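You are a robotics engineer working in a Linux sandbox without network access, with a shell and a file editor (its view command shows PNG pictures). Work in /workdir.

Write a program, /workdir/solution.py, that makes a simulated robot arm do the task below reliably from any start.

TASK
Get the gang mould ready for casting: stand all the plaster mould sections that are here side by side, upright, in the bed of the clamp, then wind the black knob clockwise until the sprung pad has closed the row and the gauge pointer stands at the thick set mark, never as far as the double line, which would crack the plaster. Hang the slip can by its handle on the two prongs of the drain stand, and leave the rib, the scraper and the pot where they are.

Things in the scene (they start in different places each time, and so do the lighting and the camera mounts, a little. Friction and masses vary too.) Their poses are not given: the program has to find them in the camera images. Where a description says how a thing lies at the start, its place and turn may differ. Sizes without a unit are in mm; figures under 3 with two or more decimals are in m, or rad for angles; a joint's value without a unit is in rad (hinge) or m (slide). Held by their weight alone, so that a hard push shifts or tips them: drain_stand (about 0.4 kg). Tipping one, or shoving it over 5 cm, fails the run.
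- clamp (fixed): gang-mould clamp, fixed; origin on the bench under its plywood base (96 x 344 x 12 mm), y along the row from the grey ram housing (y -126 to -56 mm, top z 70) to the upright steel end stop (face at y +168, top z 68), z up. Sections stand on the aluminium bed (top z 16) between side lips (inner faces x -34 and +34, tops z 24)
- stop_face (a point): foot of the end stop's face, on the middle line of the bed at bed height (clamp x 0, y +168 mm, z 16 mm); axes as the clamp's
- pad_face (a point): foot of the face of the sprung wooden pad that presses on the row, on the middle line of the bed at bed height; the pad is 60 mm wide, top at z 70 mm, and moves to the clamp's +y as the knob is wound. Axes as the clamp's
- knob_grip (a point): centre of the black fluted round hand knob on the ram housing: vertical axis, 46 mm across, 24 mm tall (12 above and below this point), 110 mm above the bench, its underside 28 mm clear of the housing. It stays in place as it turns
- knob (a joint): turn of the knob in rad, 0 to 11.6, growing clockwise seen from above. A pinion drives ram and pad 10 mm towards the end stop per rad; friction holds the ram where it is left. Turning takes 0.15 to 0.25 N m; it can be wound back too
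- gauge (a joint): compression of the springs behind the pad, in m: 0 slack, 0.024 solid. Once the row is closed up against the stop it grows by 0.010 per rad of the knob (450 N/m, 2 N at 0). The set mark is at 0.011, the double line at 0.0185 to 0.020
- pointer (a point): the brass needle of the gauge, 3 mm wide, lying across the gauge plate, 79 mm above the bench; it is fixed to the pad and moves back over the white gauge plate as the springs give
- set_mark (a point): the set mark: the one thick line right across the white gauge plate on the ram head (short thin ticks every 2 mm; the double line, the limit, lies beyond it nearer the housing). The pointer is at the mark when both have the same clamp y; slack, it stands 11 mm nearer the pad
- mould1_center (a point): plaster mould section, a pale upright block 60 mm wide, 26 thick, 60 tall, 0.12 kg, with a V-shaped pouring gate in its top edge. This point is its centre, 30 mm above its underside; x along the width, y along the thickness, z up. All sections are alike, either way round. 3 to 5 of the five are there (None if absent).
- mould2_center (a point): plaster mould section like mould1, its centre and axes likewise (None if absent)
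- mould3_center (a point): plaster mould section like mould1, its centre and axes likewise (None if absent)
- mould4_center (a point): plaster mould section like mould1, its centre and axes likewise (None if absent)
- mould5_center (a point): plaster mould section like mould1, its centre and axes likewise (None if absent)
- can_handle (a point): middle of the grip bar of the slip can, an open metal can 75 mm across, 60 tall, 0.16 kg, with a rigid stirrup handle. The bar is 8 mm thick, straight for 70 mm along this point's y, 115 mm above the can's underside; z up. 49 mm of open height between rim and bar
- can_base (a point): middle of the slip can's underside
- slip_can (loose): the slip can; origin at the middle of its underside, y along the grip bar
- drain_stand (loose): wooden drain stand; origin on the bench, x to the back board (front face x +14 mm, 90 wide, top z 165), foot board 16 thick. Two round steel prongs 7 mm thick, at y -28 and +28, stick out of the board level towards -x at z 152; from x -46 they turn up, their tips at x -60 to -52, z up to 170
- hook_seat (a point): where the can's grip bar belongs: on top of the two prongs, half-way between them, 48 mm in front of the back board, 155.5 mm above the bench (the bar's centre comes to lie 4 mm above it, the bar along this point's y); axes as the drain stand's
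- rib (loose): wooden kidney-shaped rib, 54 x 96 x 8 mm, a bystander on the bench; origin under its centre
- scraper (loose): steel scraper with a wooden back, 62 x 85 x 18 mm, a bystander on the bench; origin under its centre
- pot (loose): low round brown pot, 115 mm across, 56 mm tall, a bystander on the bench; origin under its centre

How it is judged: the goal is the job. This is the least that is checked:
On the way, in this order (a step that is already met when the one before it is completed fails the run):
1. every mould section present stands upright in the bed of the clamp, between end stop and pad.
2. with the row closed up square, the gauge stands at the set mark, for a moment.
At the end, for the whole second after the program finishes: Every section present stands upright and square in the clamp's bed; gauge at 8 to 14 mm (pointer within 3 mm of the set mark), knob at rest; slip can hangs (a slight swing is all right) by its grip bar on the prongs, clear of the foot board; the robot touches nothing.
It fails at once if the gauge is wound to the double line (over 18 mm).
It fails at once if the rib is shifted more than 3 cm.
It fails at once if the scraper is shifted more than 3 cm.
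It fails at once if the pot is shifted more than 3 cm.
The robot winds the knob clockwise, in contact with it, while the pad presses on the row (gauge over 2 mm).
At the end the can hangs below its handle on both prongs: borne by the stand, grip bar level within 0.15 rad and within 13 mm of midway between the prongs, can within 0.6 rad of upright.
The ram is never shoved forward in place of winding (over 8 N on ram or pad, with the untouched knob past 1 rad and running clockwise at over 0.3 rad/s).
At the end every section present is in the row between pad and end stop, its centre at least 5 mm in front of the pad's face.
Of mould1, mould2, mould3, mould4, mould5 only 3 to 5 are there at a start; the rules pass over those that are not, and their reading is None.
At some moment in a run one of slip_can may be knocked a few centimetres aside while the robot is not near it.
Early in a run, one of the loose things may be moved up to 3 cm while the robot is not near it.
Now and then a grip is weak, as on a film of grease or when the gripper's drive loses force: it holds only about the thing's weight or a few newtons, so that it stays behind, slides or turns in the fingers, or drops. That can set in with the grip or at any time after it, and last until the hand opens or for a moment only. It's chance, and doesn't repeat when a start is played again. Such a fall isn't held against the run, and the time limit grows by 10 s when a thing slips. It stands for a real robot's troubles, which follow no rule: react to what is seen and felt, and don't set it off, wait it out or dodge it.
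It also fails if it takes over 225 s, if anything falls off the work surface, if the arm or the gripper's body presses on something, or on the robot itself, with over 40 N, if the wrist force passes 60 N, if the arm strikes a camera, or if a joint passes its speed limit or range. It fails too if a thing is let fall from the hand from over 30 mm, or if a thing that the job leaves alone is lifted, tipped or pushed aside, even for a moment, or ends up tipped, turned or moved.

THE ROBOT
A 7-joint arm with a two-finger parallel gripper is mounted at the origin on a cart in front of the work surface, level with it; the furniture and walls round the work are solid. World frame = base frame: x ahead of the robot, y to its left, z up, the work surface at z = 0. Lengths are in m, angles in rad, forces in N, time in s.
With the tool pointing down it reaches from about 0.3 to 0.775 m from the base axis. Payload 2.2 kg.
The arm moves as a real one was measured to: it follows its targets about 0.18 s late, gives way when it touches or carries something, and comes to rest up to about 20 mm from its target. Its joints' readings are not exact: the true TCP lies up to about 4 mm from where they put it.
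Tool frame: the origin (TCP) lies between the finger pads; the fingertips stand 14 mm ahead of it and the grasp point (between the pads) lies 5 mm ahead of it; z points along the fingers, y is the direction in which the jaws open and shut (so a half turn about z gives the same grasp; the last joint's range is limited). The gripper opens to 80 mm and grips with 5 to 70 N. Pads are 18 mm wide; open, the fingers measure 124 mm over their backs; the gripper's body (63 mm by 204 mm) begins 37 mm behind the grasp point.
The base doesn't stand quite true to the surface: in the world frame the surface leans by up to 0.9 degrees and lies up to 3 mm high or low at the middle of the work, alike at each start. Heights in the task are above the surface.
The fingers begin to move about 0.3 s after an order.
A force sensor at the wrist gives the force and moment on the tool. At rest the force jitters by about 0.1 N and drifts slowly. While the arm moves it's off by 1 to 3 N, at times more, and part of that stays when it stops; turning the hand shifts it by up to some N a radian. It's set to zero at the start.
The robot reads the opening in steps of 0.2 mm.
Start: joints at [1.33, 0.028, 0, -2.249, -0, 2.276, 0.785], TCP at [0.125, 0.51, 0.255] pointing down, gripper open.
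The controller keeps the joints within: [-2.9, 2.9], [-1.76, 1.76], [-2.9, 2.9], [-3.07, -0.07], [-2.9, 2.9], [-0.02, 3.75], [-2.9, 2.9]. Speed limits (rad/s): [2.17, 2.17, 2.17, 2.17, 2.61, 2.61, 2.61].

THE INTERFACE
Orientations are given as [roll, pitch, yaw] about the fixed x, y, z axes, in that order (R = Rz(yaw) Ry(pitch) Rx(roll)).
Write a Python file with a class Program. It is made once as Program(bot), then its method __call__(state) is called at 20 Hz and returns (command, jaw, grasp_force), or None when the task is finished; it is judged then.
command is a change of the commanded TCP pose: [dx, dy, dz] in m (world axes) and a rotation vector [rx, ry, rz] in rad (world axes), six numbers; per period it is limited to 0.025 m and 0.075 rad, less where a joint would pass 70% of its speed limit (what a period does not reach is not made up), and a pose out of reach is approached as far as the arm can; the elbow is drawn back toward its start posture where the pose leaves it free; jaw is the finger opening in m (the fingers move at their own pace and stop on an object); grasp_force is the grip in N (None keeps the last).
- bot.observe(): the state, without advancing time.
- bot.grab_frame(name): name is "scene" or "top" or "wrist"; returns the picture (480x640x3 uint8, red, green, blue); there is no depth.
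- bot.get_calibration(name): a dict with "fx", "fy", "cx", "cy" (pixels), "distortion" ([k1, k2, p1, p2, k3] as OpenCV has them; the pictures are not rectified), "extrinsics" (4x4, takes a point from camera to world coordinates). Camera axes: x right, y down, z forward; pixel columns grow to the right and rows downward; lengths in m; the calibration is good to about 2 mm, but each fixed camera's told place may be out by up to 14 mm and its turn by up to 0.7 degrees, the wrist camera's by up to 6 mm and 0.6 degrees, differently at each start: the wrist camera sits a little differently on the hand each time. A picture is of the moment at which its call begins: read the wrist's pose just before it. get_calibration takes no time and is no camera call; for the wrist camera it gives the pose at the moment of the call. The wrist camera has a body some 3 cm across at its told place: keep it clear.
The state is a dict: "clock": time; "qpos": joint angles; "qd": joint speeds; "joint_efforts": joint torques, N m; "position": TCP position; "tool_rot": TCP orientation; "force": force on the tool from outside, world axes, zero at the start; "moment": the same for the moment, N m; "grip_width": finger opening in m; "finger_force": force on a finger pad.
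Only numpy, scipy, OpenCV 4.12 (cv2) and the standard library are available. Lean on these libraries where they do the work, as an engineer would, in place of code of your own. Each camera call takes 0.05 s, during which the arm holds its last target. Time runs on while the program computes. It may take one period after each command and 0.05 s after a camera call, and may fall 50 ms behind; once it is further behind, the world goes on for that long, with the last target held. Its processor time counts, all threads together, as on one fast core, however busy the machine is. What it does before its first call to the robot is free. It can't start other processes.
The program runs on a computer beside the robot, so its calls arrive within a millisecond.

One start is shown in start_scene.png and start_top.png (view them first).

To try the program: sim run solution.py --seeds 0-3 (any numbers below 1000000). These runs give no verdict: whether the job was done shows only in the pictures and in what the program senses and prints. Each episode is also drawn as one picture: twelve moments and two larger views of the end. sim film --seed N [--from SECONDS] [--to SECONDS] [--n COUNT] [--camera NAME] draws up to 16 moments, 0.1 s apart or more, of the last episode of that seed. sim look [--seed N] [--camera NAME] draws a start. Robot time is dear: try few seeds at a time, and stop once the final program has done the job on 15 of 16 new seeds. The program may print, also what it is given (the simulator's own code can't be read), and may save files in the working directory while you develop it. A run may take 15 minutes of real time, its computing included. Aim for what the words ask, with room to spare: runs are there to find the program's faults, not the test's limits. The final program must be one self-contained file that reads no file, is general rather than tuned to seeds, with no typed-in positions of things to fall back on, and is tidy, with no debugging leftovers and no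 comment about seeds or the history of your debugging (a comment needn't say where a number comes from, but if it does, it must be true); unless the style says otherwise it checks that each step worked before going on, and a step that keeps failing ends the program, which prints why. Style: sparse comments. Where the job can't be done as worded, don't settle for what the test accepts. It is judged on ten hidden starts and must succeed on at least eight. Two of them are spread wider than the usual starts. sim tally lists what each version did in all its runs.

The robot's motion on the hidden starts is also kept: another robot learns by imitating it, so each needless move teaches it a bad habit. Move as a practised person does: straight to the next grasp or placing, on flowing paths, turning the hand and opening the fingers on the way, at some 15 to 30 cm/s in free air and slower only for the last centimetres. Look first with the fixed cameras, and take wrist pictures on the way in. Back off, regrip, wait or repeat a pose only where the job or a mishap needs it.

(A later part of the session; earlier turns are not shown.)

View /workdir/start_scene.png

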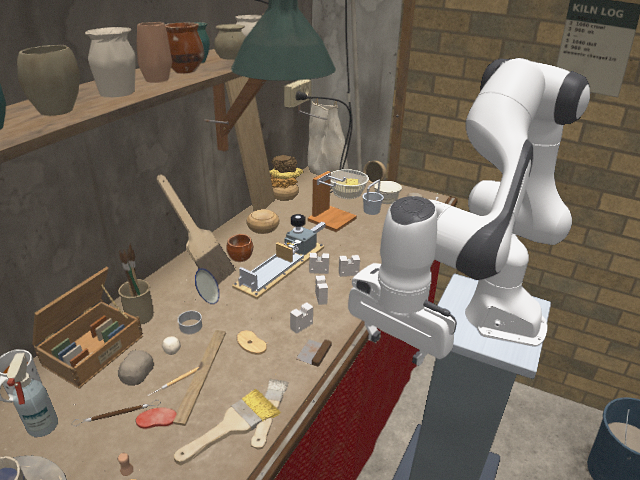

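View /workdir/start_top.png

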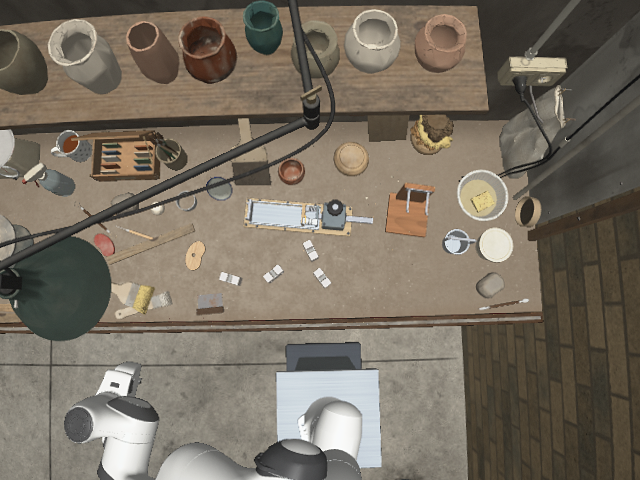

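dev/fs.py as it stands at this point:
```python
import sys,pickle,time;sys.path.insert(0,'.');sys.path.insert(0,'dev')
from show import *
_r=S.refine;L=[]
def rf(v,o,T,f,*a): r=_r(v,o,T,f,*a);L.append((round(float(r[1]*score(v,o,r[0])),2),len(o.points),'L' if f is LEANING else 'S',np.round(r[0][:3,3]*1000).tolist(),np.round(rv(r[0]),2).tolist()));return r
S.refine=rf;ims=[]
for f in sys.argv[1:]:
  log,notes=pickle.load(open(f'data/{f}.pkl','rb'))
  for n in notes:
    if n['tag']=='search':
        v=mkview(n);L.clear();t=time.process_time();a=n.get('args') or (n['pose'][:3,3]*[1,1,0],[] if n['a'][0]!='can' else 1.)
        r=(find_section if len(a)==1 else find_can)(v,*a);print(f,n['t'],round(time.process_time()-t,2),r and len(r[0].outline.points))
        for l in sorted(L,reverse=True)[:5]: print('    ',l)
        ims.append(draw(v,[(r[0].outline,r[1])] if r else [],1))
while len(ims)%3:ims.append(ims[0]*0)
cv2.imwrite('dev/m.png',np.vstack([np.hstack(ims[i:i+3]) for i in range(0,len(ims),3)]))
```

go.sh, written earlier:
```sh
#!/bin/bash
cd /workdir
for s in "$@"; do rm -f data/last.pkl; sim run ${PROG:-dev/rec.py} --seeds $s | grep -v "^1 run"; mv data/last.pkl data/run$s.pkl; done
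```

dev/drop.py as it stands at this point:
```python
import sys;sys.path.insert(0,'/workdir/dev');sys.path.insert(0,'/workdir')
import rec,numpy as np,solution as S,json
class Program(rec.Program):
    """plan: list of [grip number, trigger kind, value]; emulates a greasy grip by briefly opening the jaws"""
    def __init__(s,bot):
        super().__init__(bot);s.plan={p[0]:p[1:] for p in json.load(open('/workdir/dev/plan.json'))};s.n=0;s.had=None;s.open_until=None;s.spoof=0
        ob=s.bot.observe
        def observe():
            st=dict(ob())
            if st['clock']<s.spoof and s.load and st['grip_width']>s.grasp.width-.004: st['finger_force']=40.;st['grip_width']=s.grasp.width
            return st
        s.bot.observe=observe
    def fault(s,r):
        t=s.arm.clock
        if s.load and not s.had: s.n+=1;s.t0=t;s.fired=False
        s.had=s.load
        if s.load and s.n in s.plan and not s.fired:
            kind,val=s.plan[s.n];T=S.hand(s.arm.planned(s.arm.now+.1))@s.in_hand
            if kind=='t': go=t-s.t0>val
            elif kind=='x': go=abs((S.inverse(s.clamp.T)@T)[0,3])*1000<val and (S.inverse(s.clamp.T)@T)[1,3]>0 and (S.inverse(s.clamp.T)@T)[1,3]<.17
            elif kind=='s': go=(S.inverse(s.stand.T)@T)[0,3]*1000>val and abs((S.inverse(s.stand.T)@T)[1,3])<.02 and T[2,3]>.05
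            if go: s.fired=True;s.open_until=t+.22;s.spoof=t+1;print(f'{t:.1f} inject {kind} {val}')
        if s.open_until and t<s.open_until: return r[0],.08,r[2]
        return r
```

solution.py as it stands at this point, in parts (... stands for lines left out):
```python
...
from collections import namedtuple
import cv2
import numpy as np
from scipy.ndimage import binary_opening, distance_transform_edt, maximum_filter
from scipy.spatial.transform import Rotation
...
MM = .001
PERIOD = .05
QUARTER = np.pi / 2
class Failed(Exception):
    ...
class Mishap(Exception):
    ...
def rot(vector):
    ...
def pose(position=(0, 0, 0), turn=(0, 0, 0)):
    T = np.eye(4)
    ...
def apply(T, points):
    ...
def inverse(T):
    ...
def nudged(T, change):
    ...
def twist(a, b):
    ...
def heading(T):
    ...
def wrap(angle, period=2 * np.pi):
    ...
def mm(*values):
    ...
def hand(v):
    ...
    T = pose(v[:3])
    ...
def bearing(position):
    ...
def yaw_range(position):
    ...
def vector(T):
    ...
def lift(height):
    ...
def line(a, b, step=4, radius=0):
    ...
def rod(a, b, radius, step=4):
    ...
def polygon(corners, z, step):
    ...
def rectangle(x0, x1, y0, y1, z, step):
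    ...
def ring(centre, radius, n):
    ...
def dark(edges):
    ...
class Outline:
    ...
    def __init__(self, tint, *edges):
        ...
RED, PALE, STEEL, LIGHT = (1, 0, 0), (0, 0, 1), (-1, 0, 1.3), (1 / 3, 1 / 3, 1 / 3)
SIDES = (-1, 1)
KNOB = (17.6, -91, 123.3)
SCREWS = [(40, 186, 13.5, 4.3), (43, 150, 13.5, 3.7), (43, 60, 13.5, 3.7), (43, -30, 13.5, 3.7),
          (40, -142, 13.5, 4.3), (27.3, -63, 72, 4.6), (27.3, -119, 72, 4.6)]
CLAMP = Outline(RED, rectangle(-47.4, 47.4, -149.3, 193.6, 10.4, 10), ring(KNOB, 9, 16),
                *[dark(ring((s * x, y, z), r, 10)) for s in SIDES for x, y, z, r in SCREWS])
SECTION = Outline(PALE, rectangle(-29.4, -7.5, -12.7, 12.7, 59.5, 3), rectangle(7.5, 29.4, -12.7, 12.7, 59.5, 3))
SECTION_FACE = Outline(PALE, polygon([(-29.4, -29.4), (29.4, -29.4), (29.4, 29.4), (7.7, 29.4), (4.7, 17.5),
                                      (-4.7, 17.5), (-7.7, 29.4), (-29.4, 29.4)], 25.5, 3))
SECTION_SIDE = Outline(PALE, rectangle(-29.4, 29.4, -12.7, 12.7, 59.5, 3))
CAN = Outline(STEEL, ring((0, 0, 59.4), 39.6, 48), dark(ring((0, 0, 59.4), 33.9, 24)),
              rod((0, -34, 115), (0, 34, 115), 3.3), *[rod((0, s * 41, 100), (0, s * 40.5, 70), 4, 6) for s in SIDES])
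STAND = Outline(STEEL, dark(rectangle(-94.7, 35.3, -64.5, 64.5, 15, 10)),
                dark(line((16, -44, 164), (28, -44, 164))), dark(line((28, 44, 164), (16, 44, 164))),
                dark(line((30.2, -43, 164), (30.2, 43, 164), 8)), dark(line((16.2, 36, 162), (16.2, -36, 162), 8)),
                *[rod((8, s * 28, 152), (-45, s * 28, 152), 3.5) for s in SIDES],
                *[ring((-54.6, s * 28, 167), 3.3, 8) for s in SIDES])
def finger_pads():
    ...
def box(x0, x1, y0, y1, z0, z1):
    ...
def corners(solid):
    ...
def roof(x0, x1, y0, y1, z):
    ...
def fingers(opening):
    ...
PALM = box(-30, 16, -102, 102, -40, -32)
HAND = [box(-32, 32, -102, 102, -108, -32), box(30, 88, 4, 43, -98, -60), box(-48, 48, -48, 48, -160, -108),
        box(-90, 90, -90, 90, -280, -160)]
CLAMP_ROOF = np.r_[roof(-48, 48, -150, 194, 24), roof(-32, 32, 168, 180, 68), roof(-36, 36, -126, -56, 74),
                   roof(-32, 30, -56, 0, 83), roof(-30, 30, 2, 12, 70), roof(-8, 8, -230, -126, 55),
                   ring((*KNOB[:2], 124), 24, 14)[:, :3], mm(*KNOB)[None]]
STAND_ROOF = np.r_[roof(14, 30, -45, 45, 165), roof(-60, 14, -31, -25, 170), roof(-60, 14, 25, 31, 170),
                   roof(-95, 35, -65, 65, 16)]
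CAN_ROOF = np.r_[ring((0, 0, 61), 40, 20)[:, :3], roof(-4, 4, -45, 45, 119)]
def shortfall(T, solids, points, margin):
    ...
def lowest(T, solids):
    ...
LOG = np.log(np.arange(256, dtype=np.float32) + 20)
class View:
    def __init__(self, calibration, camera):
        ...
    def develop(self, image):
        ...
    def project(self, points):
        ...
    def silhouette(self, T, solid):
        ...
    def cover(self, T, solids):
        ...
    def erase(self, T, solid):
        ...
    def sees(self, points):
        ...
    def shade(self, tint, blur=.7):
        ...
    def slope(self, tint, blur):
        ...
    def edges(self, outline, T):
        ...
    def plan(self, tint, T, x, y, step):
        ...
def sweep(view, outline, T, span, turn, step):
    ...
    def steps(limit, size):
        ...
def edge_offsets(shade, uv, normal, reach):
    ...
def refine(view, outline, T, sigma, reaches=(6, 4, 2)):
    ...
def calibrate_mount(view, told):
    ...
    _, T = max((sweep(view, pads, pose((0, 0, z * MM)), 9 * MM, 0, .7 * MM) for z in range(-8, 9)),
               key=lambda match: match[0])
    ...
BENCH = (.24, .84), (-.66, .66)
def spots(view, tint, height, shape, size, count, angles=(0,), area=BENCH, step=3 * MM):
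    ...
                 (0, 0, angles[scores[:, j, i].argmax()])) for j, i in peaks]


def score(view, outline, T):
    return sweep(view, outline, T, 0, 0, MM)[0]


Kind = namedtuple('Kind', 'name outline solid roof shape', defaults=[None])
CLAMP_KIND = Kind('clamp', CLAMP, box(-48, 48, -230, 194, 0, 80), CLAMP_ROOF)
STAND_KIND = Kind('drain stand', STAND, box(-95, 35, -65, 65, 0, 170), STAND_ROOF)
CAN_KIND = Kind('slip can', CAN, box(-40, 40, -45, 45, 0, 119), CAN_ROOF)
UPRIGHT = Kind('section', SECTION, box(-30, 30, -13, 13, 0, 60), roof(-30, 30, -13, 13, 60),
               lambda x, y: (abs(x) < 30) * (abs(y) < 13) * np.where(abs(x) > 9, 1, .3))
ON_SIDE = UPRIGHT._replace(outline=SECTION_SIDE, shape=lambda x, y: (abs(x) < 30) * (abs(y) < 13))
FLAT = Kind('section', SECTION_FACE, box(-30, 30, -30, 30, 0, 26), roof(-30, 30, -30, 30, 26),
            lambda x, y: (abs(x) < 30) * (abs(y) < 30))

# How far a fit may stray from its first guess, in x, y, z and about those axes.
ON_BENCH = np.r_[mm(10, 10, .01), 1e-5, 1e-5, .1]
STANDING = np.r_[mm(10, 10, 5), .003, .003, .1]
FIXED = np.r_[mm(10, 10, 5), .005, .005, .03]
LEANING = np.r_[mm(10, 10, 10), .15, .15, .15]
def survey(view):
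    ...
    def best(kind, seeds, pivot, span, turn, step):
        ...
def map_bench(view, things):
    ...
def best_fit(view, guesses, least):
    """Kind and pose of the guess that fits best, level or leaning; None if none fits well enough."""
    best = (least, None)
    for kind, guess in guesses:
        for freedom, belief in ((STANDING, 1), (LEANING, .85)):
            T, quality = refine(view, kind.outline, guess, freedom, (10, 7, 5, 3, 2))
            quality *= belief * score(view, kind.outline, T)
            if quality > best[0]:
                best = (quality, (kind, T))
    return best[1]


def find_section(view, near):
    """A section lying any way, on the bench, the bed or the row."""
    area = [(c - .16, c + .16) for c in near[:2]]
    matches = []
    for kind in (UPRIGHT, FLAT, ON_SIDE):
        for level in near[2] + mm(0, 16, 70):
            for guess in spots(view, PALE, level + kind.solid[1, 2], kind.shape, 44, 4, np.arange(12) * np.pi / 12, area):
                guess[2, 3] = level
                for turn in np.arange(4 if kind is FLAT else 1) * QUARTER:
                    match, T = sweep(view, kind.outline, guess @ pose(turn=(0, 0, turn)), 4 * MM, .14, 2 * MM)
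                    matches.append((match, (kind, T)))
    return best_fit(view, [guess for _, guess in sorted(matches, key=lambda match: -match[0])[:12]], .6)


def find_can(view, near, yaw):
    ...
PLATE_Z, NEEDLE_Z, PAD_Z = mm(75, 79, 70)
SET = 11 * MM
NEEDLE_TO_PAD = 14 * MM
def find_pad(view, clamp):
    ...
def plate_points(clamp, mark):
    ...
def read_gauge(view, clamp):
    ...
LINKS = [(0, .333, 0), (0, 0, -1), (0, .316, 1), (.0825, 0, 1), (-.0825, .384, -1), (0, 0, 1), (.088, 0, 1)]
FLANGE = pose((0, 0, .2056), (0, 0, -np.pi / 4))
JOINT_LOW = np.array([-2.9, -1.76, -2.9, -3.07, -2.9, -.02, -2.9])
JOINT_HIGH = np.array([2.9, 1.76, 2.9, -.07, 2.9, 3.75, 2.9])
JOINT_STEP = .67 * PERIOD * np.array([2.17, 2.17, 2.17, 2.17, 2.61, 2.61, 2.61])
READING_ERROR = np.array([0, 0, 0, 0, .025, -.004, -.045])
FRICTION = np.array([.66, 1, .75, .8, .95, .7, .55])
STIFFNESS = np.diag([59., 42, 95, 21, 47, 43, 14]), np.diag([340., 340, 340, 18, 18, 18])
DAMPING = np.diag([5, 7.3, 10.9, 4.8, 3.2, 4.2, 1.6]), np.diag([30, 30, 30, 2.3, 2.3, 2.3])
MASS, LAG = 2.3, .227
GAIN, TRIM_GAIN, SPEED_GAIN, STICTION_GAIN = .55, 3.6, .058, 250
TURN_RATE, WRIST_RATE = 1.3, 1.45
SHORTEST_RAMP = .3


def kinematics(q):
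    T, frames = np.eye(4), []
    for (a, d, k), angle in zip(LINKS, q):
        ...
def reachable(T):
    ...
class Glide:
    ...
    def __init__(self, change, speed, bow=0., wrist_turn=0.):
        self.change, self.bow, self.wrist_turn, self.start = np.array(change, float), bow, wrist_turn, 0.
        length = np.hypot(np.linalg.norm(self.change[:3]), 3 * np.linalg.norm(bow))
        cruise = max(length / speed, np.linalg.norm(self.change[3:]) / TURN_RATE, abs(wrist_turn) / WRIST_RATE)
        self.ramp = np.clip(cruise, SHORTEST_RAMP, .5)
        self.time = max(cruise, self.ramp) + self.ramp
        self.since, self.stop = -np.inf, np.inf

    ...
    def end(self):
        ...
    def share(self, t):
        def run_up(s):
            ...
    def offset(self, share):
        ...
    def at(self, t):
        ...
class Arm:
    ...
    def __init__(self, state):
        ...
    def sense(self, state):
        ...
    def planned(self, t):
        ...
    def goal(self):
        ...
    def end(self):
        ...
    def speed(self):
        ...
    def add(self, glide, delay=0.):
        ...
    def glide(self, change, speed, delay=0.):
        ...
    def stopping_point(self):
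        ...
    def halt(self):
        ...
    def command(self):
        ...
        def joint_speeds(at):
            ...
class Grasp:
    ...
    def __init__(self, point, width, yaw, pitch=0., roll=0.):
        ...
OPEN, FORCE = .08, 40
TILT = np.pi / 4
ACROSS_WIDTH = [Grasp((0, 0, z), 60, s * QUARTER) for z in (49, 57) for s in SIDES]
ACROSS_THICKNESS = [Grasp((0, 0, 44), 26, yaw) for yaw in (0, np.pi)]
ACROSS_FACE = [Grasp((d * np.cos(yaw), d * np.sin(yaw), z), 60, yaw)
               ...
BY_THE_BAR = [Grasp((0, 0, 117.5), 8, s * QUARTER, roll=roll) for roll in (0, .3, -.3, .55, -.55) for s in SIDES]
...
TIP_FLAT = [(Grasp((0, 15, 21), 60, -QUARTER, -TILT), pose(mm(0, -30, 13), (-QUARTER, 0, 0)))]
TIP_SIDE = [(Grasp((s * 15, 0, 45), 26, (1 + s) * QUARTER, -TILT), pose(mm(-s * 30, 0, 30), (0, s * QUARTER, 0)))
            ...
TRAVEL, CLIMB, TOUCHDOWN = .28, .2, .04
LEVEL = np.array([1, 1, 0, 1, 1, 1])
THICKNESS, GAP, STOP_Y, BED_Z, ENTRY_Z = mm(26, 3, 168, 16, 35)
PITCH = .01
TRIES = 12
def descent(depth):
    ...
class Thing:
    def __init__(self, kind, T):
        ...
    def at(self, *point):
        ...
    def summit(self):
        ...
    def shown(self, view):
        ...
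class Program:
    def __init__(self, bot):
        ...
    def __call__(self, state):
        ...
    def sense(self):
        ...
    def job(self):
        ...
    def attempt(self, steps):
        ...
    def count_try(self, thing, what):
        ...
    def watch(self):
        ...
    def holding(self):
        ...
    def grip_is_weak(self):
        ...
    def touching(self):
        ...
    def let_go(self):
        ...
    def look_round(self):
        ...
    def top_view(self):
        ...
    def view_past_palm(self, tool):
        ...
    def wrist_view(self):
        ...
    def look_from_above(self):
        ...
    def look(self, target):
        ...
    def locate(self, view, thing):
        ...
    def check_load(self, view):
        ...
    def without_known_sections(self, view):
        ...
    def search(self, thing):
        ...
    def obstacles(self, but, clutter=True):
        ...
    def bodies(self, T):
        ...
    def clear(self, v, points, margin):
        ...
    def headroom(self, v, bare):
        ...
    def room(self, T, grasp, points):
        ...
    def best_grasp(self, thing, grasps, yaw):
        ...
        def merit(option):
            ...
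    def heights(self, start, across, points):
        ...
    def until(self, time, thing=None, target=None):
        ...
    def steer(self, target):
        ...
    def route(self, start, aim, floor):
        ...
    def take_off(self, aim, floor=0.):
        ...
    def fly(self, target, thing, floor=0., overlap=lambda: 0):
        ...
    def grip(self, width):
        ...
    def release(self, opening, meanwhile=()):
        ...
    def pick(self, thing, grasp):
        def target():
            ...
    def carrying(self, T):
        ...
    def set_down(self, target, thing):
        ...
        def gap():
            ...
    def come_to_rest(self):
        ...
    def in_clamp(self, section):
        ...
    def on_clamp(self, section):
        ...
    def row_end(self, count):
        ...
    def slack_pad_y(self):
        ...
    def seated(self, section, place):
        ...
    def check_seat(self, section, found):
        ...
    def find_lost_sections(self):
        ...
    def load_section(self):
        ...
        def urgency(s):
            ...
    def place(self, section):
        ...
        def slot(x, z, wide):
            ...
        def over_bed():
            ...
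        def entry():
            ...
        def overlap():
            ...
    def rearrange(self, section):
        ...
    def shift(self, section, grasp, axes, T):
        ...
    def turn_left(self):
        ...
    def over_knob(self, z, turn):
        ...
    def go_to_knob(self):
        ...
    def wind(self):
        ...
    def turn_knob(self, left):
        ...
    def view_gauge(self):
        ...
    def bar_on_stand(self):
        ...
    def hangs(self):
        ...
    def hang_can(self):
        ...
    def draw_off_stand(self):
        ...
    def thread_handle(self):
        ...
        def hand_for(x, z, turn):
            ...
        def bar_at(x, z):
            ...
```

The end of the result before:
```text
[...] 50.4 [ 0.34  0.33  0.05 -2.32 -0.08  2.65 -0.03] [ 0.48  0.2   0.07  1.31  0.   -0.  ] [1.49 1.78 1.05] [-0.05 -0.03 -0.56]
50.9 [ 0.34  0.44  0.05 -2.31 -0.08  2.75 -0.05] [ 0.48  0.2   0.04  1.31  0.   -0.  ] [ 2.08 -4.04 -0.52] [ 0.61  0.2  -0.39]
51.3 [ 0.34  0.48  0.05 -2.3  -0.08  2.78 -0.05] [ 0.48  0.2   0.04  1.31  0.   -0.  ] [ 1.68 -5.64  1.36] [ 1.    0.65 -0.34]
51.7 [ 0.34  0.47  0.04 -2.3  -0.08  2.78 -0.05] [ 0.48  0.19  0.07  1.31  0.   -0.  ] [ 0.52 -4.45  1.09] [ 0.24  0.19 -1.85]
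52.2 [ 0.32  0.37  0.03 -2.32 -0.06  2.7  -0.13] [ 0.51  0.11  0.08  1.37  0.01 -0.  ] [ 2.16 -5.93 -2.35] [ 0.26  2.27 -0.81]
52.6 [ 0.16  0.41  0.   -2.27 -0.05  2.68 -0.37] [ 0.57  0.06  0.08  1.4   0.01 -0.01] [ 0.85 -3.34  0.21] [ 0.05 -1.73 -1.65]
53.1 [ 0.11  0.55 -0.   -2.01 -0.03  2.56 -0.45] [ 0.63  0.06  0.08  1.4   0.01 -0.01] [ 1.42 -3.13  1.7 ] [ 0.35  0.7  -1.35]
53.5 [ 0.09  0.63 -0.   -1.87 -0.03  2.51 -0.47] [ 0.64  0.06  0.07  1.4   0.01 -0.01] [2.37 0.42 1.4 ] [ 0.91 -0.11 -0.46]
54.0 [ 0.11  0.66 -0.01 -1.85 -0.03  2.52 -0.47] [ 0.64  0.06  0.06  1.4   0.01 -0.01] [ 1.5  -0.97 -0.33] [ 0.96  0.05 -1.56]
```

```bash
cd /workdir && python3 - <<'E'
exec(open('dev/ed.py').read())
rep("TURN_RATE, WRIST_RATE = 1.3, 1.45","TURN_RATE, TILT_RATE, WRIST_RATE = 1.3, .6, 1.45")
rep("cruise = max(length / speed, np.linalg.norm(self.change[3:]) / TURN_RATE, abs(wrist_turn) / WRIST_RATE)",
"""cruise = max(length / speed, np.linalg.norm(self.change[3:] / [TURN_RATE, TILT_RATE, TILT_RATE]),
                     abs(wrist_turn) / WRIST_RATE)""")
rep("Kind = namedtuple('Kind', 'name outline solid roof shape', defaults=[None])","Kind = namedtuple('Kind', 'name outline solid roof shape belief', defaults=[None, 1])")
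rep("ON_SIDE = UPRIGHT._replace(outline=SECTION_SIDE, shape=lambda x, y: (abs(x) < 30) * (abs(y) < 13))","ON_SIDE = UPRIGHT._replace(outline=SECTION_SIDE, shape=lambda x, y: (abs(x) < 30) * (abs(y) < 13), belief=.72)")
rep("lambda x, y: (abs(x) < 30) * (abs(y) < 30))","lambda x, y: (abs(x) < 30) * (abs(y) < 30), .8)")
rep("quality *= belief * score","quality *= belief * kind.belief * score")
rep("[:12]], .6)","[:12]], .5)")
save()
r=open('dev/drop.py').read()
r=r.replace("        if s.open_until and","""        if 0 in s.plan and s.stack.endswith('turn_knob'):
            s.k=getattr(s,'k',0)+1
            if s.k==s.plan[0][1]: s.open_until=t+.5;print(f'{t:.1f} inject knob')
        if s.open_until and""")
open('dev/drop.py','w').write(r)
E
echo '[[0,"k",120],[4,"t",0.75],[5,"s",-100],[6,"s",-70]]' > dev/plan.json; PROG=dev/drop.py dev/go.sh 7;  python3 dev/fs.py run7
```

View /workdir/dev/m.png

```text
seed 7: ran (58.39 s, 0.79 s of it while the program computed)
  peaks (forces smoothed over 0.04 s; joint_speed as a share of its limit): {'wrist_N': 9.46, 'joint_speed': 0.56}
  printed:
    34.2 inject knob
    34.6 s: the grip on the knob is weak
    46.9 s: the grip on the slip can is weak
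    47.6 inject t 0.75
    52.4 inject s -100
    53.3 s: the slip can slipped out
    Stopped: the slip can cannot be found again
seed 7 drawn, picture: /workdir/pics/film_39_7.png
run7 49.2167 0.15 126
     (0.44, 126, 'L', [296.0, -288.0, -3.0], [0.02, -0.03, -0.56])
     (0.44, 126, 'L', [296.0, -288.0, -4.0], [0.03, -0.03, -0.56])
     (0.29, 126, 'S', [294.0, -288.0, -3.0], [0.0, -0.0, -0.6])
     (0.17, 126, 'S', [293.0, -288.0, 1.0], [-0.0, -0.0, -0.6])
     (0.08, 126, 'L', [263.0, -236.0, 27.0], [-0.15, 0.04, -0.03])
run7 54.7167 0.12 None
     (0.1, 126, 'L', [512.0, -278.0, 45.0], [0.03, 0.06, -1.66])
     (0.07, 126, 'S', [511.0, -284.0, 42.0], [0.0, 0.0, -1.65])
     (0.06, 126, 'L', [547.0, -282.0, 5.0], [0.02, 0.01, -1.66])
     (0.06, 126, 'L', [525.0, -280.0, 20.0], [0.05, 0.03, -1.66])
     (0.05, 126, 'S', [544.0, -283.0, -2.0], [0.0, -0.0, -1.66])
run7 55.8 0.1 None
     (0.13, 126, 'L', [537.0, -278.0, 20.0], [0.02, 0.06, -1.67])
     (0.1, 126, 'L', [542.0, -278.0, 5.0], [0.06, 0.05, -1.67])
     (0.08, 126, 'S', [536.0, -283.0, -3.0], [0.0, 0.0, -1.66])
     (0.08, 126, 'S', [535.0, -284.0, 15.0], [0.0, 0.0, -1.66])
     (0.08, 126, 'L', [555.0, -249.0, 36.0], [-0.04, 0.01, -0.26])
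run7 56.8583 0.1 None
     (0.16, 126, 'S', [531.0, -283.0, 14.0], [0.0, 0.0, -1.66])
     (0.15, 126, 'L', [538.0, -280.0, 4.0], [0.05, 0.03, -1.67])
     (0.13, 126, 'L', [533.0, -279.0, 18.0], [-0.0, 0.04, -1.67])
     (0.11, 126, 'S', [533.0, -283.0, -2.0], [0.0, 0.0, -1.66])
     (0.09, 126, 'L', [544.0, -254.0, 33.0], [-0.11, 0.1, -0.27])
```

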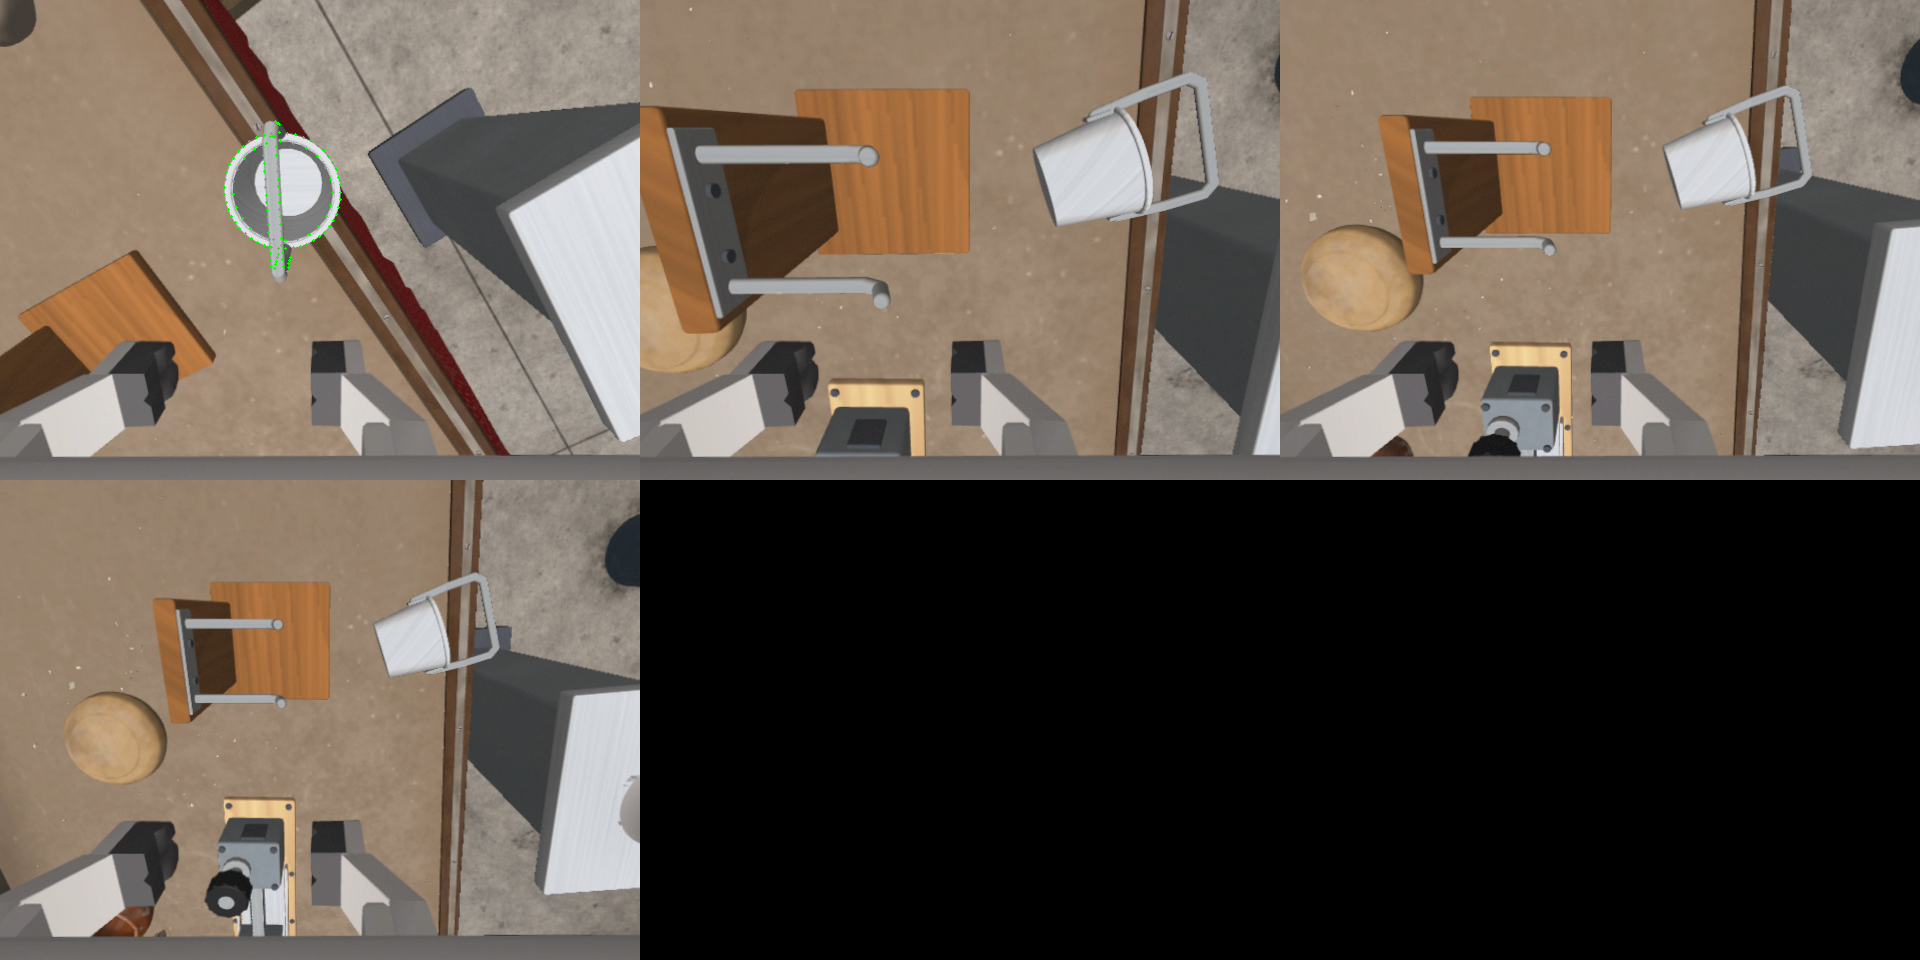

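```bash
cd /workdir && python3 dev/show.py 7 phases | awk '$1>33'; python3 dev/show.py 7 notes 34 53 | grep -v 'clamp\|None'; python3 dev/show.py 7 log 46.2 48.2 2
```

```text
34.57 let_go/release [-0.2 -0.5  1.1]
34.62 let_go/until [-0.3 -0.5  0.7]
34.87 wind/view_gauge [ 0.4 -0.  -0.3]
36.52 wind/go_to_knob/fly [ 0.6  0.2 -2. ]
38.52 wind/go_to_knob/fly/until [-0.3 -0.1 -0.5]
38.87 wind/turn_knob/grip/until [0.5 0.3 1. ]
39.22 wind/turn_knob/grip [ 0.9  0.4 -0.1]
39.62 wind/turn_knob [ 0.1  0.8 -0.3]
42.07 wind/turn_knob/release [-0.3 -1.  -0.3]
42.42 wind/view_gauge [-0.1 -1.   0. ]
43.47 hang_can/pick/fly [ 1.4 -0.7 -1.7]
45.07 hang_can/pick/fly/until [1.2 0.4 0.4]
46.02 hang_can/pick/grip/until [-1.4 -0.6  0.7]
46.37 hang_can/pick/grip [-0.8 -1.2  1.2]
46.82 hang_can/thread_handle/fly [0.8 0.2 1.3]
46.92 let_go [0.9 0.3 1.3]
47.67 let_go/release [ 0.1 -0.3 -0.1]
48.02 hang_can/search/fly [ 0.1 -0.4  0. ]
48.32 hang_can/search/fly/until [-0.6 -0.  -0.8]
48.82 hang_can/search/until [-2.  -1.6 -0.5]
49.37 hang_can/pick/fly [ 1.6 -0.9 -2.8]
49.67 hang_can/pick/fly/until [ 2.3 -0.2 -2.3]
50.02 hang_can/pick/grip/until [-0.5  1.4 -1.2]
50.37 hang_can/pick/grip [3.3 0.8 6.9]
50.82 hang_can/thread_handle/fly [0.7 0.2 4.9]
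52.27 hang_can/thread_handle [ 0.5 -0.3  0.4]
53.32 let_go/release [-1.3 -0.  -0.2]
53.77 hang_can/search/fly [ 1.2 -1.2 -0.9]
53.92 hang_can/search/fly/until [ 0.  -0.9 -0.7]
54.37 hang_can/search/until [-2.1  3.5  0.1]
54.85 hang_can/search/fly [ 1.6 -1.3 -1.1]
55.00 hang_can/search/fly/until [ 1.6 -1.4 -1.2]
55.45 hang_can/search/until [-2.3  2.1  6.3]
55.91 hang_can/search/fly [ 0.4 -0.2 -3.7]
56.06 hang_can/search/fly/until [ 0.6  0.  -3.5]
56.51 hang_can/search/until [-1.7  1.   9. ]
56.86  [ 0.8 -0.5 -3.2]
36.47 locate s2 [586.6 184.6  12.7] [-11.7  -6.6 -96.9] 0.97 tcp [581.5   2.1 289. ] 
36.47 gauge [50.  -0.2]
37.32 gauge [50.  -0.3]
38.17 gauge [49.7 -0.1]
43.42 locate s2 [588.5 191.7  13.8] [-11.7  -6.7   8.5] 0.54 tcp [581.2   4.3 217.7] 
43.42 gauge [76.3 11.4]
45.02 locate can [ 291.2 -288.3   -5.2] [   0.1   -0.1 -518. ] 0.56 tcp [ 377.8 -199.7  205.8] 
45.52 locate can [ 291.3 -288.5   -3.4] [   0.1   -0.1 -577.8] 0.55 tcp [ 301.1 -275.4  173.6] 
45.92 locate can [ 290.9 -289.5   -2.6] [   0.3   -0.3 -575.3] 0.42 tcp [ 292.3 -288.1  137.3] 
46.87 held can [ -0.8  -1.  115.7] [-3128.      2.2 -1570.8] 0.24 tcp [ 290.  -289.8  111. ] 
47.97 locate can [ 293.7 -288.8   -3.5] [   2.9   -0.6 -446.6] 0.39 tcp [ 290.8 -289.1  111.1] 
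49.22 search slip can126 [ 296.3 -288.    -3.5] [  23.5  -33.7 -566.5] 0.79 tcp [ 305.  -263.2  210.1] 
49.42 locate can [ 296.3 -288.    -3.6] [  23.5  -33.8 -566.5] 0.79 tcp [ 306.  -262.3  210.2] 
49.77 locate can [ 296.2 -288.    -3.5] [  23.6  -33.7 -567.7] 0.79 tcp [ 304.5 -264.2  204.9] 
50.87 held can [ -0.8  -1.1 112.4] [-3136.5     6.2 -1570.8] 0.57 tcp [ 290.8 -288.3  108.9] 
51.82 held can [ -0.8  -1.2 112.5] [-3136.7     6.5 -1570.8] 0.55 tcp [ 322.4 -277.9  186.1] 
52.22 held can [ -1.   -1.3 112.5] [-3131.9     7.6 -1570.8] 0.6 tcp [ 410.9 -254.6  179.7] 
52.22 locate stand [ 541.1 -259.    -1.3] [ -0.1  -0.3 -84.9] 0.58 tcp [ 410.9 -254.6  179.7] 
52.52 held can [ -1.1  -1.5 112.6] [-3131.8     8.9 -1570.8] 0.59 tcp [ 433.6 -247.4  179.4] 
52.52 locate stand [ 541.9 -258.7   -1.5] [ -0.6  -1.1 -85.1] 0.59 tcp [ 433.6 -247.4  179.4] 
52.82 held can [ -1.3  -0.4 138.6] [-3135.3     8.7 -1570.8] 0.7 tcp [ 439.4 -248.9  183.3] 
52.82 locate stand [ 543.  -258.8   -1.5] [ -0.8  -1.5 -84.5] 0.69 tcp [ 439.4 -248.9  183.3] 
46.27 [ 292.3 -287.3  112.6] -2.13 v2 [-1.  -1.2  1.6] F [-3.5 -1.7 -0.7] Mz-0.07 w44.0 f0 cpu2 hang_can/pick/grip/until
46.37 [ 292.  -287.5  111.3] -2.14 v1 [-0.8 -1.2  1.2] F [-3.9 -1.2 -0.3] Mz-0.05 w41.8 f0 cpu2 hang_can/pick/grip
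46.47 [ 291.1 -288.5  111.2] -2.14 v2 [ 0.  -0.4  1.1] F [-3.6 -1.5 -0.1] Mz-0.06 w33.1 f0 cpu1 hang_can/pick/grip
46.57 [ 290.  -289.6  111.2] -2.15 v1 [0.9 0.4 1.1] F [-3.5 -1.4 -0.2] Mz-0.06 w23.4 f0 cpu2 hang_can/pick/grip
46.67 [ 289.6 -289.9  111.1] -2.15 v0 [1.2 0.5 1.2] F [-3.8 -1.5 -1. ] Mz0.01 w13.4 f4 cpu1 hang_can/pick/grip
46.77 [ 289.9 -289.7  111. ] -2.15 v0 [0.9 0.2 1.3] F [-3.7 -1.8  0.1] Mz-0.03 w6.8 f40 cpu1 hang_can/pick/grip
46.92 [ 290.  -289.8  111. ] -2.15 v0 [0.9 0.3 1.3] F [-4.6 -1.2  1.9] Mz-0.06 w6.8 f40 cpu16 let_go
47.02 [ 290.  -289.8  111. ] -2.15 v0 [0.8 0.3 1.3] F [-4.6 -1.4  1.4] Mz-0.05 w6.8 f40 cpu2 let_go
47.12 [ 290.3 -289.6  111.1] -2.15 v1 [0.6 0.1 1.3] F [-4.2 -1.5 -1.2] Mz-0.06 w6.8 f40 cpu1 let_go
47.22 [ 290.9 -289.   111.2] -2.15 v1 [-0.1 -0.5  1.7] F [-3.9 -1.4 -2. ] Mz-0.06 w6.8 f40 cpu1 let_go
47.32 [ 291.5 -288.5  111.4] -2.15 v0 [-0.7 -1.   1.7] F [-3.7 -1.5 -1.4] Mz-0.06 w6.8 f40 cpu1 let_go
47.42 [ 291.5 -288.5  111.3] -2.15 v0 [-0.7 -1.   1.2] F [-3.9 -1.4 -2. ] Mz-0.06 w6.8 f40 cpu2 let_go
47.52 [ 291.1 -288.9  111.3] -2.15 v1 [-0.3 -0.6  0.5] F [-3.7 -1.5 -1.8] Mz-0.05 w6.8 f40 cpu1 let_go
47.62 [ 290.8 -289.1  111.2] -2.15 v0 [ 0.  -0.3  0. ] F [-3.8 -1.2 -2. ] Mz-0.05 w6.8 f40 cpu3 let_go
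47.72 [ 290.7 -289.2  111.2] -2.14 v0 [ 0.1 -0.3 -0.1] F [-3.5 -1.3 -1.7] Mz-0.05 w6.8 f40 cpu2 let_go/release
47.82 [ 290.7 -289.2  111.1] -2.14 v0 [ 0.1 -0.3 -0. ] F [-3.7 -1.3 -1.3] Mz-0.04 w6.8 f40 cpu1 let_go/release
47.92 [ 290.8 -289.1  111.1] -2.14 v0 [ 0.1 -0.4 -0. ] F [-3.7 -1.2 -0.4] Mz-0.06 w6.8 f40 cpu1 let_go/release
48.07 [ 290.7 -289.2  111. ] -2.14 v0 [ 0.2 -0.3  0. ] F [-3.7 -1.2 -0.2] Mz-0.05 w17.7 f0 cpu2 hang_can/search/fly
48.17 [ 290.5 -289.3  111. ] -2.14 v0 [ 0.3 -0.1  0.1] F [-4.  -1.  -0.1] Mz-0.06 w27.7 f0 cpu2 hang_can/search/fly
```

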